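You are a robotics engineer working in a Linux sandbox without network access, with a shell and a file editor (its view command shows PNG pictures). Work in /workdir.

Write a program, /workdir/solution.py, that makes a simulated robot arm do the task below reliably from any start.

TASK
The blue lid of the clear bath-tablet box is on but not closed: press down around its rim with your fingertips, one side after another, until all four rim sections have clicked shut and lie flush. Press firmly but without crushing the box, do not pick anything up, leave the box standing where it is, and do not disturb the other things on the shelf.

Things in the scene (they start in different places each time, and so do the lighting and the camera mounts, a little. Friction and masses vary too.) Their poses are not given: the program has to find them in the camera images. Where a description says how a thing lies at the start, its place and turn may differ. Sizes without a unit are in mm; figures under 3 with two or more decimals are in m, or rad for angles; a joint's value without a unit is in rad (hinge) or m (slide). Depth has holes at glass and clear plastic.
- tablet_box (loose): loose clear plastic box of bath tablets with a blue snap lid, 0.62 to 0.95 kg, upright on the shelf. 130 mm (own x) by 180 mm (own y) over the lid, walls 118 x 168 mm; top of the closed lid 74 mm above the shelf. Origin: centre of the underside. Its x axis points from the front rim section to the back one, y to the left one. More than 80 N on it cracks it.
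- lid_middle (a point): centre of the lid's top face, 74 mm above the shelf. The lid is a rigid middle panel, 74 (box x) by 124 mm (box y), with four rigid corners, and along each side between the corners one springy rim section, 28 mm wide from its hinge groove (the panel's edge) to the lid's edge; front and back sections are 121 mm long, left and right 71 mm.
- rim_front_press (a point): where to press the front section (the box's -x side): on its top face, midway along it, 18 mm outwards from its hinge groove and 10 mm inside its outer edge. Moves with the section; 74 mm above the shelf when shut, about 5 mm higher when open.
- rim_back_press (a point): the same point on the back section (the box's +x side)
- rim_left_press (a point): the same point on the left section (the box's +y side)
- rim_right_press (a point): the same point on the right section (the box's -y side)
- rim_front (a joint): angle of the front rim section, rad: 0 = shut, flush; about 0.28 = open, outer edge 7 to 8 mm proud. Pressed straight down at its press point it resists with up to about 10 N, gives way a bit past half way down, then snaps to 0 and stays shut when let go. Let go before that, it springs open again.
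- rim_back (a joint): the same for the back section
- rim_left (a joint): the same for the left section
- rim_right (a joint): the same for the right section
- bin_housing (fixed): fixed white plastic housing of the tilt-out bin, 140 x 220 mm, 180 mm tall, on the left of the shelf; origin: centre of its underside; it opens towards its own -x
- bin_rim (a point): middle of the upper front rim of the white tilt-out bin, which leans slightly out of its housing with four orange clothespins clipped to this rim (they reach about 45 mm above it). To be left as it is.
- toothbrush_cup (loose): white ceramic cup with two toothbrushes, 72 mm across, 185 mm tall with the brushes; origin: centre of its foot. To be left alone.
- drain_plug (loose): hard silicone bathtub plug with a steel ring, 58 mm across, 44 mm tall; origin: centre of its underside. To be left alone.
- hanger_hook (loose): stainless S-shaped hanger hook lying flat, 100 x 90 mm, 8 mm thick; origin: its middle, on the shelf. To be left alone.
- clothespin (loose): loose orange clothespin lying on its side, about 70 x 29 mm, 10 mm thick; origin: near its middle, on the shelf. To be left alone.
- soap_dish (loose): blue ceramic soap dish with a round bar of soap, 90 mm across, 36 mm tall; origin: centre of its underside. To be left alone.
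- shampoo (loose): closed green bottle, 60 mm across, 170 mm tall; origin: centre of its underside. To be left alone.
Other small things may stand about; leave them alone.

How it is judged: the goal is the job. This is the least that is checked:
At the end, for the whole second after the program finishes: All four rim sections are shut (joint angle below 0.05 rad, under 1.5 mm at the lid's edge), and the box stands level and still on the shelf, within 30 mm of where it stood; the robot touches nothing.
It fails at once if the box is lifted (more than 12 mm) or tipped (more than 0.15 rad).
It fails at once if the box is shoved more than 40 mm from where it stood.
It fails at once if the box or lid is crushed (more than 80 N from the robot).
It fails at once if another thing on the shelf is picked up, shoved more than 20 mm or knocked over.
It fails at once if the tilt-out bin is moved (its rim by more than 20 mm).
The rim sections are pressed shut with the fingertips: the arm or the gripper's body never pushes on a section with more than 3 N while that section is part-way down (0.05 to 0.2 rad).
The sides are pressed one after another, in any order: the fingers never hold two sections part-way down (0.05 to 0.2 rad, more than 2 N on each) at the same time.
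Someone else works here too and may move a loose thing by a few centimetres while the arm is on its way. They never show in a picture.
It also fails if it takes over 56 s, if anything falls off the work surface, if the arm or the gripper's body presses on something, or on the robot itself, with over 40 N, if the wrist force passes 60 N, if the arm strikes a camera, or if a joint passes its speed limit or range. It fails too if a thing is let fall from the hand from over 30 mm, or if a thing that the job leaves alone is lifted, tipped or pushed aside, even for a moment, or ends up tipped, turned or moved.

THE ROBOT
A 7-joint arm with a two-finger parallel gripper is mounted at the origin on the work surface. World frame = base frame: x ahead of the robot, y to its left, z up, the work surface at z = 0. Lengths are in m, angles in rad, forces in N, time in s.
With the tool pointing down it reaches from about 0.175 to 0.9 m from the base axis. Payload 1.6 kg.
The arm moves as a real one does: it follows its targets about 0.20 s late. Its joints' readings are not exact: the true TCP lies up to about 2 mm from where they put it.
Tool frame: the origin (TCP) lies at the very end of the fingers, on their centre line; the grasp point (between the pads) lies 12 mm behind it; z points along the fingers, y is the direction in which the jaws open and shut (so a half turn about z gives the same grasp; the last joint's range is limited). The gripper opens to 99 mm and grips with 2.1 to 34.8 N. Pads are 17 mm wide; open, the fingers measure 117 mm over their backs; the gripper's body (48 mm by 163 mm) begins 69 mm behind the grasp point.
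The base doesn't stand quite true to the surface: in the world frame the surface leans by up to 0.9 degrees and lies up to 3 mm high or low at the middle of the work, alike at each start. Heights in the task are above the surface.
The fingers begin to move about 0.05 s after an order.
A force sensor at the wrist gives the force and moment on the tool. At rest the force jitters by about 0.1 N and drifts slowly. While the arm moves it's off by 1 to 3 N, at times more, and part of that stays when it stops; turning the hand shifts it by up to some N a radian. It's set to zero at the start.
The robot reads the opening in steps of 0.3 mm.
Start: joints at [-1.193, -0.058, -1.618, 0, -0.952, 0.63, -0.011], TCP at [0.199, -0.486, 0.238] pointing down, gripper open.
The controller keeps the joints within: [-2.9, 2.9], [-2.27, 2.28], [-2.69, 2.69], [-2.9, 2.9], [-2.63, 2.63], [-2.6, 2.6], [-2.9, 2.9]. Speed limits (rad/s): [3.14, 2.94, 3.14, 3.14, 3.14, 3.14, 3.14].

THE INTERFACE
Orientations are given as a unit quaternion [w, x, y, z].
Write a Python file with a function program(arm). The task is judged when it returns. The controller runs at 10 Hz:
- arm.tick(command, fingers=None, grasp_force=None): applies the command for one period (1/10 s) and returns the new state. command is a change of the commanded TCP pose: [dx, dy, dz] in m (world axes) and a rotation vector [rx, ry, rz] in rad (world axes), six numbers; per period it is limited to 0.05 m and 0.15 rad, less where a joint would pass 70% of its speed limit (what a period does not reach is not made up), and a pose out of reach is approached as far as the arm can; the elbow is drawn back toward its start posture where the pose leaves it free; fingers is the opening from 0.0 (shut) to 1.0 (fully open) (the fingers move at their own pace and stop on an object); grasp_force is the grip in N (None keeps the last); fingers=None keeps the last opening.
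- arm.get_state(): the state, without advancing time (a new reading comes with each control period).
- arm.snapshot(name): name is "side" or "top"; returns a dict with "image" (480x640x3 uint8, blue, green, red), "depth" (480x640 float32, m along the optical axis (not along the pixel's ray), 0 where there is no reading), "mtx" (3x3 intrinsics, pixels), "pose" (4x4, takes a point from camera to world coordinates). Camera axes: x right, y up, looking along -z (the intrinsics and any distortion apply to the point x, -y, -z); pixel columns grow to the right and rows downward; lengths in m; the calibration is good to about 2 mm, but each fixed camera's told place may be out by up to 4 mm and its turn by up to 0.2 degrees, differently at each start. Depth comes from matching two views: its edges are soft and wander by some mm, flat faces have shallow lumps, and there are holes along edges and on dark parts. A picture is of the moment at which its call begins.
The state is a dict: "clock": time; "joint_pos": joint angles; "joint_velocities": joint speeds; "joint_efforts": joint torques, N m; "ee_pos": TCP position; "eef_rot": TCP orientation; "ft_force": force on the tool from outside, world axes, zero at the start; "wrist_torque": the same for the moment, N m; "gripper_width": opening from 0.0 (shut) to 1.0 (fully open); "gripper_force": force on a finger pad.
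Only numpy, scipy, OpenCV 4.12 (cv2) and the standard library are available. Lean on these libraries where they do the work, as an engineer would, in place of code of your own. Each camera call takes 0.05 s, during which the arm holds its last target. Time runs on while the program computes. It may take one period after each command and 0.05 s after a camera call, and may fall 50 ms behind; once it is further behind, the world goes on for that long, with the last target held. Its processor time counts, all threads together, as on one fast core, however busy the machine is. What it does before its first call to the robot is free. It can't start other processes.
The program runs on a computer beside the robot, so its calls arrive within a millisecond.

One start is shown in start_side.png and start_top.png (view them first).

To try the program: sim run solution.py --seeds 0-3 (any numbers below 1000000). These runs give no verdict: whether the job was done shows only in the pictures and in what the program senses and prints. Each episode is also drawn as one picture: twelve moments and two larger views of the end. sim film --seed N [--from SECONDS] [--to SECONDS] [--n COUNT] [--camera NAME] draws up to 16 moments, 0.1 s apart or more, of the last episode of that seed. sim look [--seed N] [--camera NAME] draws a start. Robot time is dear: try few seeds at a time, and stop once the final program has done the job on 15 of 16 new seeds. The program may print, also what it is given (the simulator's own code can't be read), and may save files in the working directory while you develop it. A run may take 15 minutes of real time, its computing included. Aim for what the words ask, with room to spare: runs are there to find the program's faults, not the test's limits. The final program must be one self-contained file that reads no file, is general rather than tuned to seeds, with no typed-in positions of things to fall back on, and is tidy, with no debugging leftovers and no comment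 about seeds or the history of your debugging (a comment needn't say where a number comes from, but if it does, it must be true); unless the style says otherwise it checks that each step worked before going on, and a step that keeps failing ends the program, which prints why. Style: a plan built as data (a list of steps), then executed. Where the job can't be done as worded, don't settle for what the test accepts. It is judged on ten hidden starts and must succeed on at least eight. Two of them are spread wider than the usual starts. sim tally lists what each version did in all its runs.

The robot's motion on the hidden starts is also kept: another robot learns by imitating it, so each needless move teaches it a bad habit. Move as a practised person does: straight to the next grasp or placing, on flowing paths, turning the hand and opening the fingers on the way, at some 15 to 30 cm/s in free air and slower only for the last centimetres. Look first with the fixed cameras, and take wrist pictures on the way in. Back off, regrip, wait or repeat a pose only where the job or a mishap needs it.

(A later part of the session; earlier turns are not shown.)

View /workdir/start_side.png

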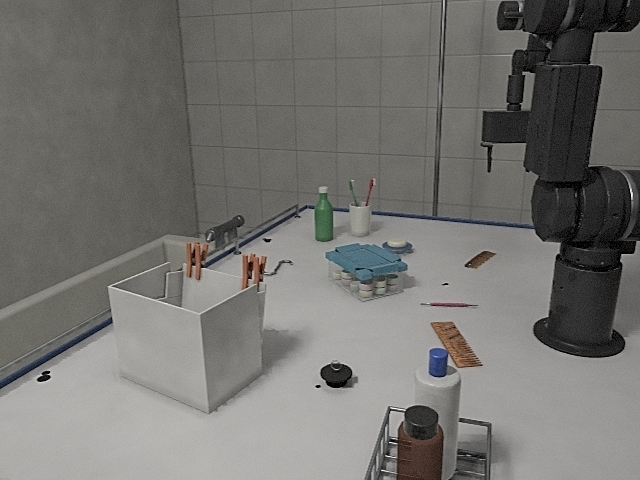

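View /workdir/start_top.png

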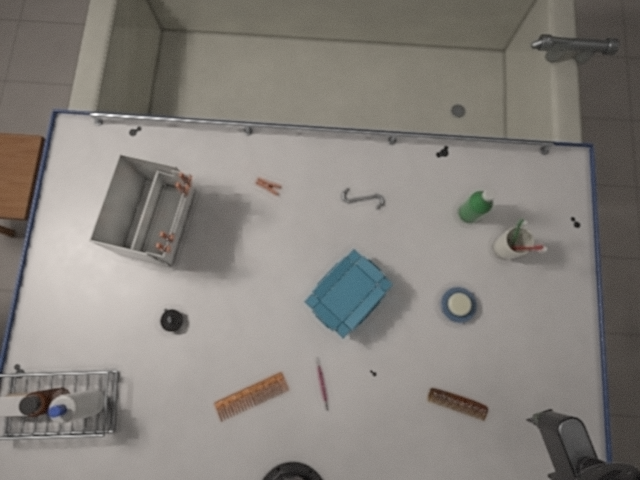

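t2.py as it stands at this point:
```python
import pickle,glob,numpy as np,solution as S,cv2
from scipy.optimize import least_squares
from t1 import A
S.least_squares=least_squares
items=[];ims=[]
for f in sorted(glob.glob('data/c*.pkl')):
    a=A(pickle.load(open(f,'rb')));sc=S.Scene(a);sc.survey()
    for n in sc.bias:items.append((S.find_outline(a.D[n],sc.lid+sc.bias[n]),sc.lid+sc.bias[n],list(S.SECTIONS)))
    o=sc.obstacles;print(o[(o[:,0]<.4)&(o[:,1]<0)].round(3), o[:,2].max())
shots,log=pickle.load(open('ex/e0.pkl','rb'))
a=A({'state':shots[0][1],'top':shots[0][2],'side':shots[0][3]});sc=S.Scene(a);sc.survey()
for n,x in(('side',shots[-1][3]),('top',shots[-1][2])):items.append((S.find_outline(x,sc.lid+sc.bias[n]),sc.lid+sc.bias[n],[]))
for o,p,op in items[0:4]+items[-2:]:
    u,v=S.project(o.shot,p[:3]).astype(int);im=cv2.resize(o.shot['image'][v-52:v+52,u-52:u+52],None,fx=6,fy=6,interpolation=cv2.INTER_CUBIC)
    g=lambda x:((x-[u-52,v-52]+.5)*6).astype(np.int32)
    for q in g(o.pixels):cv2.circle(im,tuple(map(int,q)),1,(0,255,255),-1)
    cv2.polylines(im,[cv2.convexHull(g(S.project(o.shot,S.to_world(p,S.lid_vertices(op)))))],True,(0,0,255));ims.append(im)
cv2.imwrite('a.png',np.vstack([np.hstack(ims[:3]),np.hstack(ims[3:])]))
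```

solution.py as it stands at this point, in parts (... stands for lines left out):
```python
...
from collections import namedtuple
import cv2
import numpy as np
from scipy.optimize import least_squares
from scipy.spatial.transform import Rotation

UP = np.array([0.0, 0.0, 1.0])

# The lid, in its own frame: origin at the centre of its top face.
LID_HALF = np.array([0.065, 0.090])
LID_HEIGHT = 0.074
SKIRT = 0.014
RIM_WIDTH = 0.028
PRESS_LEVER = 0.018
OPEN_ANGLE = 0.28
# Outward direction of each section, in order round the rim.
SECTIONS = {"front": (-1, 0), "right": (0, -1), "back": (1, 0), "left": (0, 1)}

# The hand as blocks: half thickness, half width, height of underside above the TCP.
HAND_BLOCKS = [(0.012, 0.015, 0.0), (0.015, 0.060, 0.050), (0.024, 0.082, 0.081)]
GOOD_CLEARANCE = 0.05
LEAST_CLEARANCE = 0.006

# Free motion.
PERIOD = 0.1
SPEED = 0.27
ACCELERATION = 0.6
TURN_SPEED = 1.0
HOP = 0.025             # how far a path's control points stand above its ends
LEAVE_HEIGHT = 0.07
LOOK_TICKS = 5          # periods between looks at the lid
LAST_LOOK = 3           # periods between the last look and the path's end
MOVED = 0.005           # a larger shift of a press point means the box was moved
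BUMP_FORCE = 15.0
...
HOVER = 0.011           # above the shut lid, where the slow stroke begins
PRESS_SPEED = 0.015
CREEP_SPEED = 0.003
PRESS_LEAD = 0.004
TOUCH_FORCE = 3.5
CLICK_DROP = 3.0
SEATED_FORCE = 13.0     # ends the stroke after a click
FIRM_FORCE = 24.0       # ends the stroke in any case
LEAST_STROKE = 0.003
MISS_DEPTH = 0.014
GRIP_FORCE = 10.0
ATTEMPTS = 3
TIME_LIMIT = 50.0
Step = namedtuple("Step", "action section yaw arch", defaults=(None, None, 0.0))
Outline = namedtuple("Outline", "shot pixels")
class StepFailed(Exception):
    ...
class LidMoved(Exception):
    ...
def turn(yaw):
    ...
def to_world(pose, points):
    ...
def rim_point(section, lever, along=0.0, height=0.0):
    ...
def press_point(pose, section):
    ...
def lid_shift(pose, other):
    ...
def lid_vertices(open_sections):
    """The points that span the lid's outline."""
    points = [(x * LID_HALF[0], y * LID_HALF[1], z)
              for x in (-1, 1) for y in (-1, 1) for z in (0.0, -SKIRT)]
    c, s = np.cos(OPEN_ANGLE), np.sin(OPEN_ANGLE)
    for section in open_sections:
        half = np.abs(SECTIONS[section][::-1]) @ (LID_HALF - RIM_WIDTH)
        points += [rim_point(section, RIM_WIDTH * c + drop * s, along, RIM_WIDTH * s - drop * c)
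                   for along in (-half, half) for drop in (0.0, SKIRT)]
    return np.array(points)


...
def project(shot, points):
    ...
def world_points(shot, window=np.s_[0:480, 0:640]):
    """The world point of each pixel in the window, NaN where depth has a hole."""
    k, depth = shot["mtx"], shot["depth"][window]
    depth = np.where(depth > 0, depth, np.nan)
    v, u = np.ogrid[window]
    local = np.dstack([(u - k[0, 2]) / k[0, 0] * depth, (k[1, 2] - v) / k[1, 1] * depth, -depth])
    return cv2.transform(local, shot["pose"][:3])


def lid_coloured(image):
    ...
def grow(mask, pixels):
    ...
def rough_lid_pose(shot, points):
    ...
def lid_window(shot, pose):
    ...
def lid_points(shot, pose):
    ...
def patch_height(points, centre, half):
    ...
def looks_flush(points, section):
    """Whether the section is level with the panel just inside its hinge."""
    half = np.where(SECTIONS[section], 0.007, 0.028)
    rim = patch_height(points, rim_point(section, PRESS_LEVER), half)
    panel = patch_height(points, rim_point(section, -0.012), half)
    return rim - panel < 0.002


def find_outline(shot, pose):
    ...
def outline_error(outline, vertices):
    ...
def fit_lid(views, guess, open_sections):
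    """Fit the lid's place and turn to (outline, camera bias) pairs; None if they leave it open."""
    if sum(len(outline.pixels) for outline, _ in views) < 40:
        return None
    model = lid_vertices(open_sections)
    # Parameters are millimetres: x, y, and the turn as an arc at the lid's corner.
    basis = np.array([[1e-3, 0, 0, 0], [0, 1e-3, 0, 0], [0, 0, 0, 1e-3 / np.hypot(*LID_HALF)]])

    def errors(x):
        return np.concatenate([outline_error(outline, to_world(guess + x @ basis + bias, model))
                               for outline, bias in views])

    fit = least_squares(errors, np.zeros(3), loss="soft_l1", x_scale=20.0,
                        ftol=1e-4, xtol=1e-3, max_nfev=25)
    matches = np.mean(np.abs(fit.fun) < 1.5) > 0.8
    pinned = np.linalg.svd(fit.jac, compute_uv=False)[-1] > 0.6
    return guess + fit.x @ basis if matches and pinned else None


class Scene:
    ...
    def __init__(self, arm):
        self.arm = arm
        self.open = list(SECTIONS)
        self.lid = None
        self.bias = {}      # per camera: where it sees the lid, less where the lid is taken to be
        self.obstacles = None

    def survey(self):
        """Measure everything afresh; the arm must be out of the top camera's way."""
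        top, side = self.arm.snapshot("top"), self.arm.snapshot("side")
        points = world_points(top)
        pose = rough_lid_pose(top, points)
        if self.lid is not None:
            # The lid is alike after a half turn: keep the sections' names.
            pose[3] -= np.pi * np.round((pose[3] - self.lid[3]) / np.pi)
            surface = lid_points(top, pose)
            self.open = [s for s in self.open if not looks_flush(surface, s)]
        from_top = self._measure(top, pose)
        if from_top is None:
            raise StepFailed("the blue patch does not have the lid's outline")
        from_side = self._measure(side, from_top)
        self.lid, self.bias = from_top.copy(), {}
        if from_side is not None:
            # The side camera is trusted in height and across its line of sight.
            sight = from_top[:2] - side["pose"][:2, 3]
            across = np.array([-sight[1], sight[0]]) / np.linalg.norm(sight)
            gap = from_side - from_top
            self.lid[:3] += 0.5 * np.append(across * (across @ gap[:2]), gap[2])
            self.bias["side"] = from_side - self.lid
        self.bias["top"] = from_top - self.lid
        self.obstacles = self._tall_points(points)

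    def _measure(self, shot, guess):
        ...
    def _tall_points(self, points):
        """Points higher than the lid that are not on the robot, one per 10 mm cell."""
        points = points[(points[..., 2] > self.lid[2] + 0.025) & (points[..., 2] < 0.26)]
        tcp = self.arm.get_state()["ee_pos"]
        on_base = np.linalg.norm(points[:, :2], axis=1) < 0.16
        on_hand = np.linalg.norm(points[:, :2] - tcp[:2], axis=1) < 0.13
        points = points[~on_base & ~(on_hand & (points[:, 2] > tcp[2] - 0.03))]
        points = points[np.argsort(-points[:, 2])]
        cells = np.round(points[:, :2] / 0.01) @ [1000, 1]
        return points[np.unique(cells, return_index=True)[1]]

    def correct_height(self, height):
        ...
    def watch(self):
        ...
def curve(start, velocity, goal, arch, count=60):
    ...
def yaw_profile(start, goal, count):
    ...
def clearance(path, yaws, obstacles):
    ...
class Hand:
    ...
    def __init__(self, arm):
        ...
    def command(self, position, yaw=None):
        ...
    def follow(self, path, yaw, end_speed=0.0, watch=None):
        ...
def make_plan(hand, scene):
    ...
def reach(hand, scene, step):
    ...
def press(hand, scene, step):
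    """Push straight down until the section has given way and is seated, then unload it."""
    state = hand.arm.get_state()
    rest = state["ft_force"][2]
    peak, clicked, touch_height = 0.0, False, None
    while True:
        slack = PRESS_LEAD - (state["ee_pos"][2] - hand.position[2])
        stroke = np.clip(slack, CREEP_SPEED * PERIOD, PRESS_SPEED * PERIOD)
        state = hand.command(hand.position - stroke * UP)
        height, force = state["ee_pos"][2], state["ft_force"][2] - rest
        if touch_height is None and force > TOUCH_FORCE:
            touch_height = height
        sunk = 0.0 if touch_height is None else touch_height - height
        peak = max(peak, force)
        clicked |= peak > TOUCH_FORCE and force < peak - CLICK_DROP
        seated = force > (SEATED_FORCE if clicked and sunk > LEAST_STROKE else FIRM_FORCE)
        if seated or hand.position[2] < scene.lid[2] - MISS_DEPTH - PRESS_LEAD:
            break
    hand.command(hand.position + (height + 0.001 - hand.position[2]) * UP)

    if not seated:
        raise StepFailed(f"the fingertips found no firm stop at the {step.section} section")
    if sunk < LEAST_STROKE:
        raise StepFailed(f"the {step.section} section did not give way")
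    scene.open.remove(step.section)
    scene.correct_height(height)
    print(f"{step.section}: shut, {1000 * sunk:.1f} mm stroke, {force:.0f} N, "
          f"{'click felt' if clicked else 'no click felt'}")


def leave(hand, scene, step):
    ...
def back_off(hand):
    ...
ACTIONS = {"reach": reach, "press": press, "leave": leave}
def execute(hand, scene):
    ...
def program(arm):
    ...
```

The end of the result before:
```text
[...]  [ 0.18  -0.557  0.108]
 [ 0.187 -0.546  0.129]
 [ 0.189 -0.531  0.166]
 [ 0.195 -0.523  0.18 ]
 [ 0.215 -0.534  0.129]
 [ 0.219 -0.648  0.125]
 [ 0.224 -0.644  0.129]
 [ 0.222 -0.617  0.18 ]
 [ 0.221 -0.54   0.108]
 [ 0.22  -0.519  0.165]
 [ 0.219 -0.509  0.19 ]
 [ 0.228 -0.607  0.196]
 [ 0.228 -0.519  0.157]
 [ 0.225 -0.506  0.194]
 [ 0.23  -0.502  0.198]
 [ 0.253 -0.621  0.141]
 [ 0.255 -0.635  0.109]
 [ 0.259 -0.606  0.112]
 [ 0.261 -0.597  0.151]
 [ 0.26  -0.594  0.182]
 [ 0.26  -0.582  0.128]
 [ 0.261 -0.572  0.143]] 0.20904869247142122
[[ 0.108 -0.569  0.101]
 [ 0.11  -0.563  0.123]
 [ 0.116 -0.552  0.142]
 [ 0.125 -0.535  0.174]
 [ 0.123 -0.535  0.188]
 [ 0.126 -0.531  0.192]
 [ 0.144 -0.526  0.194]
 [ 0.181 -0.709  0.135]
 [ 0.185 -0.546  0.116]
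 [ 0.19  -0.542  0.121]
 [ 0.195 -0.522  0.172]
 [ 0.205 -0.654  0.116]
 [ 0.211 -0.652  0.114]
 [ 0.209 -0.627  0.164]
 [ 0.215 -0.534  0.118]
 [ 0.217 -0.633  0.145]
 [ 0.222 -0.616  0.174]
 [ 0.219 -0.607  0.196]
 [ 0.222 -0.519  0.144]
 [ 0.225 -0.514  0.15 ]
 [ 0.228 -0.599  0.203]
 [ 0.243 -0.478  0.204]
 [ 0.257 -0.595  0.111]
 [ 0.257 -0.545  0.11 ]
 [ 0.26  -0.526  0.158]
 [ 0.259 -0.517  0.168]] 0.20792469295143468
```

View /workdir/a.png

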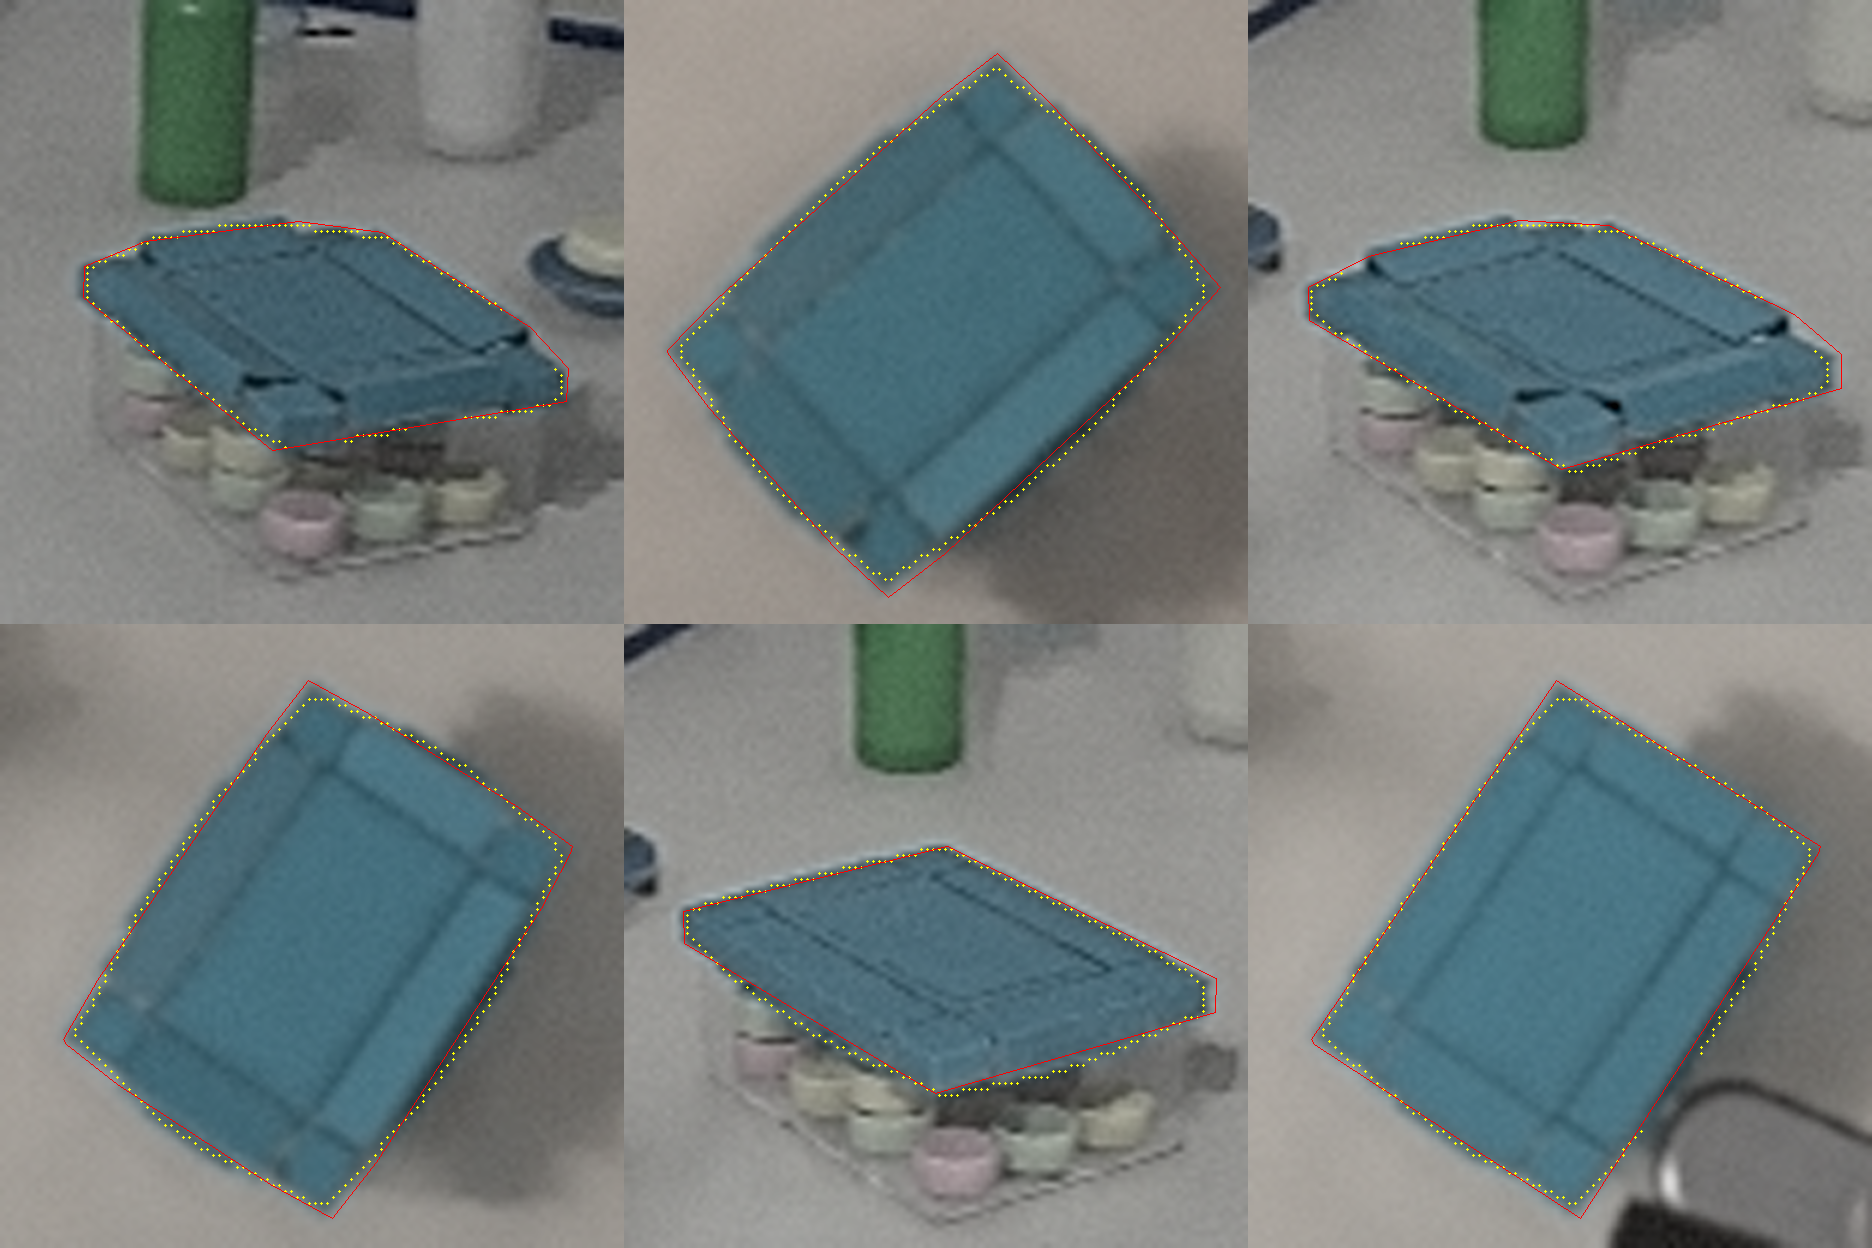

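```bash
cd /workdir; python3 - <<'E'
s=open('solution.py').read()
def rep(a,b):
    global s
    assert s.count(a)==1,a
    s=s.replace(a,b)
rep("SKIRT = 0.014\n","SKIRT = 0.014           # how far the lid's edge hangs down\nLATCH = 0.020           # the same for the latch in the middle of each section\n")
rep('''    c, s = np.cos(OPEN_ANGLE), np.sin(OPEN_ANGLE)
    for section in open_sections:
''','''    for section in SECTIONS:
        angle = OPEN_ANGLE if section in open_sections else 0.0
        c, s = np.cos(angle), np.sin(angle)
''')
rep('''                   for along in (-half, half) for drop in (0.0, SKIRT)]''','''                   for end, drop in ((half, 0.0), (half, SKIRT), (half / 2, LATCH))
                   for along in (-end, end)]''')
a=s.index('        points = points[(points[..., 2] > self.lid[2] + 0.025)');b=s.index('        points = points[np.argsort(-points')
s=s[:a]+'''        height = points[..., 2]
        robot = grow(height > TALLEST_THING, 6)
        points = points[(height > self.lid[2] + 0.025) & ~robot]
'''+s[b:]
rep("GOOD_CLEARANCE = 0.05\n","TALLEST_THING = 0.26    # whatever the top camera sees above this is the robot\nGOOD_CLEARANCE = 0.05\n")
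rep("np.abs(fit.fun) < 1.5) > 0.8","np.abs(fit.fun) < 2.0) > 0.8")
rep("[-1] > 0.6","[-1] > 0.45")
rep("rim - panel < 0.002","rim - panel < 0.0015")
rep('''        self.lid = None
''','''        self.unyielding = set()     # sections that felt firm from the first touch
        self.lid = None
''')
rep("self.open = [s for s in self.open if not looks_flush(surface, s)]","self.open = [s for s in self.open if not (s in self.unyielding and looks_flush(surface, s))]")
rep('''    if sunk < LEAST_STROKE:
''','''    if sunk < LEAST_STROKE:
        scene.unyielding.add(step.section)
''')
rep('''    local = np.dstack([(u - k[0, 2]) / k[0, 0] * depth, (k[1, 2] - v) / k[1, 1] * depth, -depth])
''','''    right, up = np.float32((u - k[0, 2]) / k[0, 0]), np.float32((k[1, 2] - v) / k[1, 1])
    local = np.dstack([right * depth, up * depth, -depth])
''')
open('solution.py','w').write(s)
E
python3 t1.py | grep -v recover | tail -62; python3 t2.py
cat > wrap.py <<'E'

import pickle as _p, os as _o
_program=program
class _A:
    def __init__(s,a):s.a=a;s.log=[];s.shots=[]
    def get_state(s):return s.a.get_state()
    def tick(s,c,**k):
        r=s.a.tick(c,**k);s.log.append((r,c));return r
    def snapshot(s,n):
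        st=s.a.get_state();r=s.a.snapshot(n);s.shots.append((n,st,r));return r
def program(arm):
    a=_A(arm);ms=Scene.survey
    def sv(self):
        ms(self);print('lid',self.lid.round(4),{k:v.round(4).tolist() for k,v in self.bias.items()},arm.get_state()['clock'])
    Scene.survey=sv
    global make_plan,fit_lid
    mp=make_plan;fl=fit_lid
    def m2(h,sc):
        p=mp(h,sc);print('plan',p[0],round(p[0].yaw-h.yaw,2));return p
    def f2(v,g,o):
        r=fl(v,g,o);st=arm.get_state();print('   t %.2f d %.3f'%(st['clock'],np.linalg.norm(st['ee_pos']-g[:3])),[len(x.pixels) for x,_ in v],None if r is None else ((r-g)*1e3).round(1));return r
    make_plan=m2;fit_lid=f2
    try:_program(a)
    finally:
        n='/workdir/ex/r%d.pkl'%int(abs(a.shots[0][2]['pose'][0,3])*1e7%1e5);print(n);_p.dump((a.log,a.shots),open(n,'wb'))
E
cat solution.py wrap.py > dev.py; sim run dev.py --seeds 1-4
```

```text
     n 153 x [2.4 1.4 0.5] in 0.99 mean -0.00 sv 0.62 nfev 4
data/c3_855.pkl [ 0.6173 -0.1911  0.0815  2.1724] {'side': array([ 0.0011,  0.0009, -0.0033,  0.0047]), 'top': array([-0.0013, -0.0005,  0.0033,  0.    ])} 369 t 0.034 0.002 Step(action='reach', section='left', yaw=np.float64(2.1723954780615795), arch=0.0) 12.192507514399093
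  rim [np.float64(4.5), np.float64(4.0), np.float64(2.8), np.float64(1.7)]
     n 153 x [-29.6 -19.8 -17.9] in 1.00 mean -0.01 sv 0.61 nfev 10
     n 153 x [ 20.4 -44.8  21. ] in 1.00 mean -0.01 sv 0.61 nfev 8
     n 219 x [-0.9  1.2  0.6] in 0.86 mean -0.72 sv 1.29 nfev 4
     n 151 x [ 3.2  2.2 -4.9] in 1.00 mean -0.13 sv 0.82 nfev 5
data/c4_8098.pkl [0.5875 0.0453 0.0753 1.2346] {'side': array([ 0.0015,  0.0014,  0.0003, -0.044 ]), 'top': array([-0.0017, -0.0008, -0.0003,  0.    ])} 362 t 0.036 0.003 Step(action='reach', section='front', yaw=np.float64(1.2345648710981443), arch=0.0) -41.54383182197061
  rim [np.float64(2.0), np.float64(2.8), np.float64(3.4), np.float64(3.5)]
     n 151 x [-30.  -20.  -16.7] in 1.00 mean -0.13 sv 0.82 nfev 8
     n 151 x [ 20.  -45.   22.2] in 1.00 mean -0.13 sv 0.82 nfev 9
     n 203 x [-1.8 -0.6  0.4] in 0.89 mean -0.61 sv 1.31 nfev 4
     n 187 x [-2.7  4.5 -3.1] in 0.91 mean -0.41 sv 0.87 nfev 5
data/c5_6969.pkl [0.5259 0.0837 0.0742 2.1126] {'side': array([-0.0024,  0.0046, -0.0006, -0.0275]), 'top': array([0.0003, 0.0001, 0.0006, 0.    ])} 405 t 0.036 0.003 Step(action='reach', section='left', yaw=np.float64(2.1126084053749565), arch=0.0) 8.764864102198256
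  rim [np.float64(5.0), np.float64(5.7), np.float64(3.8), np.float64(4.7)]
     n 187 x [-29.7 -19.9 -17.1] in 0.92 mean -0.41 sv 0.87 nfev 8
     n 187 x [ 20.3 -44.9  21.8] in 0.92 mean -0.41 sv 0.87 nfev 9
     n 199 x [-2.8 -1.3  1.9] in 0.93 mean -0.34 sv 1.40 nfev 5
     n 161 x [-2.7  2.6 -1.1] in 0.96 mean -0.17 sv 0.92 nfev 4
0
     n 161 x [ 0. -0. -0.] in 0.96 mean -0.17 sv 0.92 nfev 2
     n 199 x [ 0.  0. -0.] in 0.93 mean -0.34 sv 1.40 nfev 2
0.7333
     n 161 x [-0.1  0.3 -0.3] in 0.96 mean -0.17 sv 0.92 nfev 3
     n 199 x [-0.  -0.3 -0.6] in 0.93 mean -0.29 sv 1.44 nfev 3
1.1333
     n 160 x [-0.1  0.8  0.2] in 0.96 mean -0.18 sv 0.86 nfev 3
     n 199 x [ 0.1  0.  -0.2] in 0.92 mean -0.33 sv 1.43 nfev 3
1.5333
     n 161 x [-0.5  0.3 -0. ] in 0.96 mean -0.11 sv 0.93 nfev 4
     n 199 x [-0.  -0.3 -0.4] in 0.93 mean -0.33 sv 1.43 nfev 3
1.9333
     n 161 x [ 0.1  0.3 -0.7] in 0.96 mean -0.26 sv 0.90 nfev 5
     n 199 x [ 0.  -0.  -0.1] in 0.92 mean -0.36 sv 1.40 nfev 3
2.3333
     n 163 x [-0.5  0.6  0.2] in 0.96 mean -0.14 sv 0.93 nfev 4
     n 199 x [-0.1 -0.3 -0.6] in 0.93 mean -0.30 sv 1.44 nfev 3
2.7333
     n 162 x [-0.7  1.1  0.9] in 0.96 mean -0.10 sv 0.88 nfev 4
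     n 126 x [-0.1 -0.9  0.6] in 0.94 mean -0.16 sv 1.09 nfev 4
3.1333
     n 169 x [-0.4  0.3 -0.2] in 0.96 mean -0.18 sv 0.90 nfev 3
     n 72 x [-1.5 -1.2 -1.4] in 0.92 mean -0.33 sv 0.96 nfev 4
3.5333
     n 160 x [ 0.2 -0.1 -0.6] in 0.96 mean -0.17 sv 0.91 nfev 4
3.9333
     n 161 x [-0.5  0.3 -0.4] in 0.96 mean -0.15 sv 0.92 nfev 3
5.0333
     n 148 x [-0.4  0.2 -0.3] in 0.95 mean -0.18 sv 0.88 nfev 3
10.2333
     n 160 x [ 0.4  0.9 -0.5] in 0.97 mean -0.30 sv 0.94 nfev 4
     n 80 x [ 1.  -1.2  1.2] in 1.00 mean 0.15 sv 1.15 nfev 4
15.4333
     n 161 x [ 0.4  0.5 -0.7] in 0.97 mean -0.16 sv 1.03 nfev 3
     n 103 x [-1.4 -0.2  0.1] in 0.92 mean -0.36 sv 0.95 nfev 4
19.3333
     n 161 x [ 0.4 -0.7 -0.9] in 0.96 mean -0.14 sv 0.91 nfev 4
     n 77 x [-2.2 -0.3  1.5] in 0.96 mean -0.18 sv 0.78 nfev 4
23.4333
     n 179 x [ 2.6 -0.6 -2.6] in 1.00 mean -0.28 sv 0.86 nfev 5
     n 187 x [-1.  -0.5 -0.5] in 0.96 mean -0.17 sv 1.69 nfev 4
  rim [np.float64(-1.0), np.float64(-0.5), np.float64(-2.2), np.float64(-2.1)]
[] 0.21091789
[] 0.20680566
[] 0.2075654
[[ 0.033 -0.052  0.114]] 0.21287386
[] 0.20488656
[[ 0.085 -0.013  0.126]
 [ 0.094 -0.01   0.165]
 [ 0.1   -0.017  0.2  ]
 [ 0.104 -0.007  0.227]
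 [ 0.101 -0.005  0.211]
 [ 0.109 -0.019  0.25 ]
 [ 0.109 -0.014  0.247]] 0.24978672
seed 1: ran (14.55 s, 0.2 s of it while the program computed)
  peaks (forces smoothed over 0.04 s; joint_speed as a share of its limit): {'wrist_N': 21.58, 'joint_speed': 0.26}
  printed:
       t 0.30 d 0.744 [240] [ 1.7 -0.5  0.  18.4]
       t 0.30 d 0.744 [119] [ 5.2 -4.1  0.  -4.2]
    lid [0.5617 0.1437 0.0722 1.5838] {'side': [0.0039, -0.0047, 0.0004, -0.0042], 'top': [-0.0013, -0.0006, -0.0004, 0.0]} 0.3
    plan Step(action='reach', section='front', yaw=np.float64(1.5837683768372466), arch=0.0) -0.38
       t 0.65 d 0.733 [119] [ 0.7 -0.2  0.   7. ]
       t 1.20 d 0.622 [131] [0.6 0.  0.  4.6]
       t 1.75 d 0.488 [154] [-0.3 -0.1  0.   4. ]
       t 2.30 d 0.354 [132] [0.6 0.2 0.  8.9]
       t 2.85 d 0.221 [137] [-0.7  0.4  0.   3.8]
       t 3.40 d 0.093 [145] [0.1 0.1 0.  0.5]
    front: shut, 5.6 mm stroke, 16 N, click felt
       t 5.85 d 0.064 [138] [-0.   0.5  0.   0.9]
    right: shut, 6.4 mm stroke, 14 N, click felt
       t 8.40 d 0.054 [124] [ 1.2  0.4  0.  -6. ]
    back: shut, 7.1 mm stroke, 20 N, click felt
       t 10.95 d 0.062 [105] [1.1 0.8 0.  2.2]
    left: shut, 6.7 mm stroke, 17 N, click felt
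    All four rim sections are shut.
    /workdir/ex/r88723.pkl
seed 2: ran (13.52 s, 0.17 s of it while the program computed)
  peaks (forces smoothed over 0.04 s; joint_speed as a share of its limit): {'wrist_N': 21.78, 'joint_speed': 0.2}
  printed:
       t 0.28 d 0.537 [193] [ -1.8   0.5   0.  -35.8]
       t 0.28 d 0.537 [137] [ -1.9   1.1   0.  -24.3]
    lid [ 0.5019 -0.0734  0.0766  0.8727] {'side': [-0.0013, 0.0014, -0.0009, -0.0243], 'top': [0.0007, 0.0002, 0.0009, 0.0]} 0.275
    plan Step(action='reach', section='front', yaw=np.float64(2.443537431257848), arch=0.0) 0.48
       t 0.82 d 0.490 [115] [  0.5   0.9   0.  -15.2]
       t 1.38 d 0.360 [114] [  0.4   0.9   0.  -13.1]
       t 1.93 d 0.226 [108] [  0.8   0.5   0.  -11.7]
       t 2.48 d 0.094 [109] [  0.9   0.4   0.  -12.8]
    front: shut, 6.4 mm stroke, 13 N, click felt
       t 5.03 d 0.064 [105] [  0.6   1.    0.  -14. ]
    right: shut, 7.2 mm stroke, 17 N, click felt
       t 7.47 d 0.054 [108] [  0.7   1.    0.  -14.3]
    back: shut, 6.3 mm stroke, 17 N, click felt
       t 9.93 d 0.062 [87] [  2.6  -0.5   0.  -31.1]
    left: shut, 6.3 mm stroke, 15 N, click felt
    All four rim sections are shut.
    /workdir/ex/r49511.pkl
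seed 3: ran (14.32 s, 0.17 s of it while the program computed)
  peaks (forces smoothed over 0.04 s; joint_speed as a share of its limit): {'wrist_N': 21.27, 'joint_speed': 0.18}
  printed:
       t 0.28 d 0.535 [193] [-4.2  2.6  0.  -8.4]
       t 0.28 d 0.535 [154] [ 1.4  2.6  0.  10.8]
    lid [ 0.617  -0.1912  0.0817  2.1724] {'side': [0.0003, 0.0022, -0.0031, 0.0108], 'top': [-0.001, -0.0004, 0.0031, 0.0]} 0.275
    plan Step(action='reach', section='left', yaw=np.float64(2.1723954780615795), arch=0.0) 0.21
       t 0.72 d 0.508 [153] [ 0.  -0.1  0.   1.6]
       t 1.27 d 0.384 [153] [ 0.4 -0.4  0.  -2.6]
       t 1.82 d 0.249 [153] [  1.4  -1.    0.  -35.5]
       t 2.38 d 0.116 [153] [ 0.1  0.1  0.  -0.8]
    left: shut, 6.7 mm stroke, 20 N, click felt
       t 5.42 d 0.054 [151] [  1.5   1.3   0.  -27.2]
    front: shut, 7.2 mm stroke, 14 N, click felt
       t 7.97 d 0.064 [160] [  2.2   0.4   0.  -20.8]
    right: shut, 6.1 mm stroke, 17 N, click felt
       t 10.53 d 0.053 [147] [ -2.2   1.    0.  -17.6]
    back: shut, 6.2 mm stroke, 20 N, click felt
    All four rim sections are shut.
    /workdir/ex/r36140.pkl
seed 4: ran (14.19 s, 0.19 s of it while the program computed)
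  peaks (forces smoothed over 0.04 s; joint_speed as a share of its limit): {'wrist_N': 22.72, 'joint_speed': 0.21}
  printed:
       t 0.29 d 0.678 [203] [-1.8 -0.6  0.   3.6]
       t 0.29 d 0.677 [187] [ -2.3   3.2   0.  -29.8]
    lid [0.5259 0.0837 0.0739 2.1126] {'side': [-0.002, 0.0034, -0.0009, -0.0298], 'top': [0.0004, 0.0002, 0.0009, 0.0]} 0.2917
    plan Step(action='reach', section='left', yaw=np.float64(2.1126084053749565), arch=0.0) 0.15
       t 0.84 d 0.631 [196] [-1.2 -0.4  0.   2.8]
       t 1.39 d 0.502 [187] [ 0.3  0.1  0.  -5. ]
       t 1.94 d 0.370 [196] [-1.  -0.6  0.   5.6]
       t 2.49 d 0.239 [196] [-0.6 -0.7  0.  -0.2]
       t 3.04 d 0.114 [187] [ 0.2  0.1  0.  -4.5]
    left: shut, 6.5 mm stroke, 15 N, click felt
       t 5.49 d 0.053 [176] [ 1.8  1.1  0.  -4.1]
    front: shut, 6.9 mm stroke, 15 N, click felt
       t 7.94 d 0.064 [199] [ 0.2  0.3  0.  -5. ]
    right: shut, 5.7 mm stroke, 19 N, click felt
       t 10.49 d 0.053 [189] [ 2.2  1.2  0.  -2.8]
    back: shut, 6.6 mm stroke, 18 N, click felt
    All four rim sections are shut.
    /workdir/ex/r47997.pkl
seed 1 drawn, picture: /workdir/pics/film_11_1.png
seed 2 drawn, picture: /workdir/pics/film_11_2.png
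seed 3 drawn, picture: /workdir/pics/film_11_3.png
seed 4 drawn, picture: /workdir/pics/film_11_4.png
4 run
```

```bash
cd /workdir; cat > t3.py <<'E'
import pickle,sys,numpy as np,solution as S,cv2
class A:
    def __init__(s,D):s.D=D
    def snapshot(s,n):return s.D[n]
rows=[]
for f in sys.argv[1:]:
    log,shots=pickle.load(open(f,'rb'));sc=S.Scene(A({'top':shots[0][2],'side':shots[1][2]}));sc.survey();ims=[]
    for n,st,x in [shots[i] for i in(1,2,4,-3,-1)]:
        p=sc.lid+sc.bias[n];o=S.find_outline(x,p)
        u,v=S.project(x,p[:3]).astype(int);im=cv2.resize(x['image'][v-35:v+35,u-50:u+50],None,fx=4,fy=4,interpolation=cv2.INTER_CUBIC)
        for q in ((o.pixels-[u-50,v-35]+.5)*4).astype(int):cv2.circle(im,tuple(map(int,q)),1,(0,255,255),-1)
        ims.append(im)
    rows.append(np.hstack(ims))
cv2.imwrite('a.png',np.vstack(rows))
prev=log[0][0]
for s,c in log[:85]:
    print('%.2f'%s['clock'],(s['ee_pos']*1e3).round(1),'v %.2f'%(np.linalg.norm(s['ee_pos']-prev['ee_pos'])/max(s['clock']-prev['clock'],.1)),(np.array(c[:3])*1e3).round(1),s['ft_force'].round(1));prev=s
E
python3 t3.py ex/r88723.pkl ex/r49511.pkl ex/r47997.pkl ex/r36140.pkl
```

View /workdir/a.png

View /workdir/pics/film_11_3.png

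```text
0.38 [ 199.  -485.7  238.3] v 0.00 [ 3.3  2.3 -0.4] [-0.2 -0.1 -0.1]
0.47 [ 200.5 -485.1  238.3] v 0.02 [ 8.3  5.9 -1.1] [-0.4 -0.9  0.1]
0.57 [ 205.5 -482.   237.8] v 0.06 [13.3  9.4 -2. ] [-1.  -0.3  0.7]
0.68 [ 215.  -475.1  236.3] v 0.12 [18.3 13.  -2.9] [-0.6  0.1 -0.1]
0.82 [ 234.9 -460.7  233.4] v 0.16 [22.1 15.6 -3.8] [-0.   0.8 -1.1]
0.93 [ 250.1 -450.4  231.1] v 0.18 [22.2 15.7 -4.1] [-0.6 -0.3 -0.2]
1.02 [ 269.3 -436.8  227.7] v 0.24 [22.2 15.7 -4.5] [-0.6  0.7 -0.1]
1.12 [ 290.4 -421.4  223.7] v 0.26 [22.1 15.7 -4.8] [-0.1 -0.2 -1.2]
1.23 [ 312.3 -406.   219.6] v 0.27 [22.1 15.6 -5.2] [-0.4 -0.4 -0.2]
1.38 [ 342.1 -384.5  212.9] v 0.25 [22.  15.6 -5.7] [-0.4 -0.2  0.7]
1.48 [ 359.2 -372.3  208.6] v 0.21 [21.9 15.5 -6.2] [ 0.6 -0.3 -0.1]
1.57 [ 378.7 -358.1  203.1] v 0.25 [21.8 15.4 -6.8] [-0.7 -0.8  0.3]
1.68 [ 399.9 -343.2  197. ] v 0.27 [21.6 15.3 -7.5] [ 0.6 -0.5  0.5]
1.77 [ 421.4 -328.   190.1] v 0.27 [21.4 15.2 -8.4] [ 0.3 -0.3  0.3]
1.93 [ 450.4 -306.9  179.1] v 0.25 [21.1 14.9 -9.6] [ 0.4 -0.7 -0.7]
2.02 [ 466.9 -295.2  172.4] v 0.21 [ 20.5  14.5 -11.2] [-1.2  0.1  0.6]
2.12 [ 486.1 -282.2  164. ] v 0.25 [ 19.5  13.8 -13.6] [-0.4 -0.3  0.9]
2.23 [ 505.7 -268.5  152.6] v 0.27 [ 15.6  11.  -15.4] [ 0.4 -0.3  0.4]
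2.33 [ 523.5 -255.7  138.6] v 0.26 [  8.9   6.3 -14.7] [1.2 0.3 0.2]
2.48 [ 540.3 -242.4  117.3] v 0.20 [  3.2   2.3 -11.4] [ 0.3  0.  -0.4]
2.58 [ 546.1 -239.2  107.9] v 0.11 [ 0.5  0.4 -6.3] [-0.1 -0.  -0.6]
2.67 [ 549.4 -238.   100.6] v 0.08 [ 0.   0.  -0.3] [ 0.3  0.2 -1. ]
2.77 [ 550.  -237.3   95.7] v 0.05 [ 0.   0.  -0.3] [ 0.2 -0.2 -0.2]
2.88 [ 550.6 -237.1   94.1] v 0.02 [ 0.   0.  -0.4] [ 0.  -0.4 -0.2]
2.98 [ 551.2 -237.2   93.6] v 0.01 [ 0.   0.  -1.5] [-0.  -0.3 -0.2]
3.08 [ 551.4 -237.1   92.6] v 0.01 [ 0.   0.  -0.6] [-0.5 -0.4  0.1]
3.17 [ 551.2 -236.9   91.1] v 0.01 [ 0.  0. -1.] [-0.2  0.2 -0.2]
3.27 [ 551.1 -236.7   89.9] v 0.01 [ 0.   0.  -1.4] [-0.1  0.  -0.3]
3.38 [ 551.1 -236.7   88.6] v 0.01 [ 0.   0.  -1.3] [-0.1 -0.3 -0.1]
3.48 [ 551.1 -236.6   87.3] v 0.01 [ 0.   0.  -1.3] [ 0.   0.1 -0.1]
3.58 [ 551.1 -236.6   86. ] v 0.01 [ 0.   0.  -1.3] [-0.3  0.   0. ]
3.67 [ 551.1 -236.6   84.6] v 0.01 [ 0.   0.  -1.3] [-0.3 -0.2 -0.2]
3.77 [ 551.1 -236.6   83.3] v 0.01 [ 0.   0.  -1.3] [ 0.   0.  -0.1]
3.88 [ 551.  -236.7   82.3] v 0.01 [ 0.   0.  -1.3] [-1.6 -0.4  4.1]
3.98 [ 550.9 -236.8   81.6] v 0.01 [ 0.   0.  -1.1] [-2.8 -0.6  7.2]
4.08 [ 550.7 -236.9   80.8] v 0.01 [ 0.   0.  -0.7] [-3.8 -0.8  8.5]
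4.17 [ 550.6 -237.    79.9] v 0.01 [ 0.   0.  -0.8] [-3.6 -1.3  7.2]
4.28 [ 550.8 -237.1   78.5] v 0.01 [ 0.   0.  -0.9] [ 0.2 -0.  -0. ]
4.38 [ 551.1 -236.9   76.7] v 0.02 [ 0.   0.  -1.4] [-0.2 -0.3  0. ]
4.47 [ 551.  -236.8   75.8] v 0.01 [ 0.   0.  -1.5] [-2.2  0.6  9.8]
4.58 [ 551.  -236.8   75.7] v 0.00 [ 0.   0.  -1.2] [-3.4  1.1 12.2]
4.67 [ 551.  -236.8   75.6] v 0.00 [ 0.   0.  -0.3] [-5.3  1.6 19.3]
4.78 [ 551.  -236.8   75.6] v 0.00 [0.  0.  5.1] [-5.7  1.8 20.6]
4.88 [ 551.  -236.8   75.9] v 0.00 [ 1.7 -0.   7.6] [-3.2  1.2  6.5]
4.97 [ 551.5 -236.6   77.9] v 0.02 [ 9.  -0.   9.7] [-0.7  0.1 -0.9]
5.08 [ 555.8 -236.4   85.8] v 0.09 [17.5 -0.   7.3] [ 0.2 -0.7 -0.4]
5.17 [ 568.1 -236.9   96. ] v 0.16 [24.  -0.   3.1] [-0.6 -0.8  0.1]
5.28 [ 586.5 -237.3  103. ] v 0.20 [21.3 -0.  -1.6] [-0.  -0.3 -0.3]
5.38 [ 607.4 -237.5  104.6] v 0.21 [15.  -0.  -4.9] [ 0.7 -0.1  0.5]
5.53 [ 631.6 -237.    99.1] v 0.17 [ 7.4 -0.  -6.7] [ 0.4  0.1 -0.4]
5.62 [ 639.8 -236.6   94.5] v 0.09 [ 1.1 -0.  -4.4] [ 0.3 -0.1 -0. ]
5.72 [ 644.5 -236.6   90.3] v 0.06 [ 0.   0.  -0.3] [ 0.  -0.1  0.5]
5.83 [ 646.3 -236.5   87.8] v 0.03 [ 0.   0.  -0.3] [ 0.2  0.  -0.4]
5.92 [ 647.2 -236.7   87.3] v 0.01 [ 0.   0.  -1.5] [-0.4  0.1 -0.3]
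6.03 [ 647.8 -236.8   87. ] v 0.01 [ 0.   0.  -1.2] [-0.3 -0.1 -0.1]
6.12 [ 648.2 -236.9   85.8] v 0.01 [ 0.   0.  -0.3] [-0.1 -0.1 -0.3]
6.22 [ 648.4 -236.9   84.7] v 0.01 [ 0.   0.  -1.2] [-0.8 -0.3  1.8]
6.33 [ 648.5 -237.    84.1] v 0.01 [ 0.   0.  -1.1] [-1.6 -0.9  4.3]
6.42 [ 648.7 -237.1   83.4] v 0.01 [ 0.   0.  -0.6] [-2.2 -1.7  6.3]
6.53 [ 648.8 -237.2   82.8] v 0.01 [ 0.   0.  -0.7] [-2.7 -1.8  7.1]
6.62 [ 648.9 -237.3   82.2] v 0.01 [ 0.   0.  -0.6] [-2.5 -1.8  7.5]
6.72 [ 648.9 -237.5   81.5] v 0.01 [ 0.   0.  -0.5] [-2.  -2.3  6. ]
6.83 [ 649.1 -237.5   80.5] v 0.01 [ 0.   0.  -0.7] [-0.7 -2.   1.7]
6.92 [ 648.3 -236.7   78.4] v 0.02 [ 0.  0. -1.] [-0.   0.1 -0.1]
7.03 [ 648.  -236.5   77.1] v 0.01 [ 0.   0.  -1.5] [-1.4  0.2  5.9]
7.12 [ 648.  -236.6   77.1] v 0.00 [ 0.   0.  -1.5] [-2.2  0.7  7.7]
7.22 [ 648.  -236.5   76.9] v 0.00 [ 0.   0.  -0.4] [-3.7  1.4 13.9]
7.33 [ 648.  -236.5   76.8] v 0.00 [0.  0.  4.9] [-4.3  1.4 15.5]
7.42 [ 648.  -236.5   77.1] v 0.00 [0.6 1.5 7.4] [-2.7  0.2  5.5]
7.53 [ 648.  -235.7   78.9] v 0.02 [3.2 8.2 9.7] [ 0.3 -0.6 -1. ]
7.62 [ 649.2 -231.4   85.7] v 0.08 [ 6.2 16.2  7.3] [-0.1 -0.4 -0.7]
7.72 [ 654.3 -221.5   95.4] v 0.15 [ 8.6 22.4  3.2] [-0.3 -1.6  0. ]
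7.83 [ 661.7 -204.9  102.6] v 0.20 [ 7.7 20.1 -1.6] [-0.6 -1.5  0.6]
7.92 [ 669.3 -185.1  105.1] v 0.21 [ 5.4 14.1 -4.8] [-0.5  0.1  1. ]
8.07 [ 676.9 -161.3  100.8] v 0.17 [ 2.7  7.  -6.7] [0.5 0.1 0.1]
8.18 [ 679.6 -153.2   96.3] v 0.10 [ 0.4  1.1 -4.5] [ 0.1 -0.3 -0.4]
8.28 [ 681.8 -149.    92. ] v 0.06 [ 0.   0.  -0.3] [-0.4  0.5  0. ]
8.38 [ 682.2 -147.3   88.9] v 0.04 [ 0.   0.  -0.3] [-0.1 -0.2 -0.1]
8.47 [ 682.5 -146.9   87.9] v 0.01 [ 0.   0.  -1.5] [-0.1 -0.2 -0.1]
8.57 [ 683.  -146.7   87.5] v 0.01 [ 0.   0.  -1.5] [ 0.1 -0.1 -0.2]
8.68 [ 683.1 -146.5   86.3] v 0.01 [ 0.   0.  -0.8] [-0.  0. -0.]
8.78 [ 683.  -146.3   84.8] v 0.02 [ 0.   0.  -1.2] [-0.2  0.2 -0.2]
8.88 [ 683.  -146.2   83.6] v 0.01 [ 0.   0.  -1.5] [-0.2 -0.2  0.5]
8.97 [ 683.2 -146.1   82.9] v 0.01 [ 0.   0.  -1.3] [-1.   0.4  4.7]
9.07 [ 683.3 -146.    82.2] v 0.01 [ 0.   0.  -0.7] [-1.6  1.4  7.1]
```

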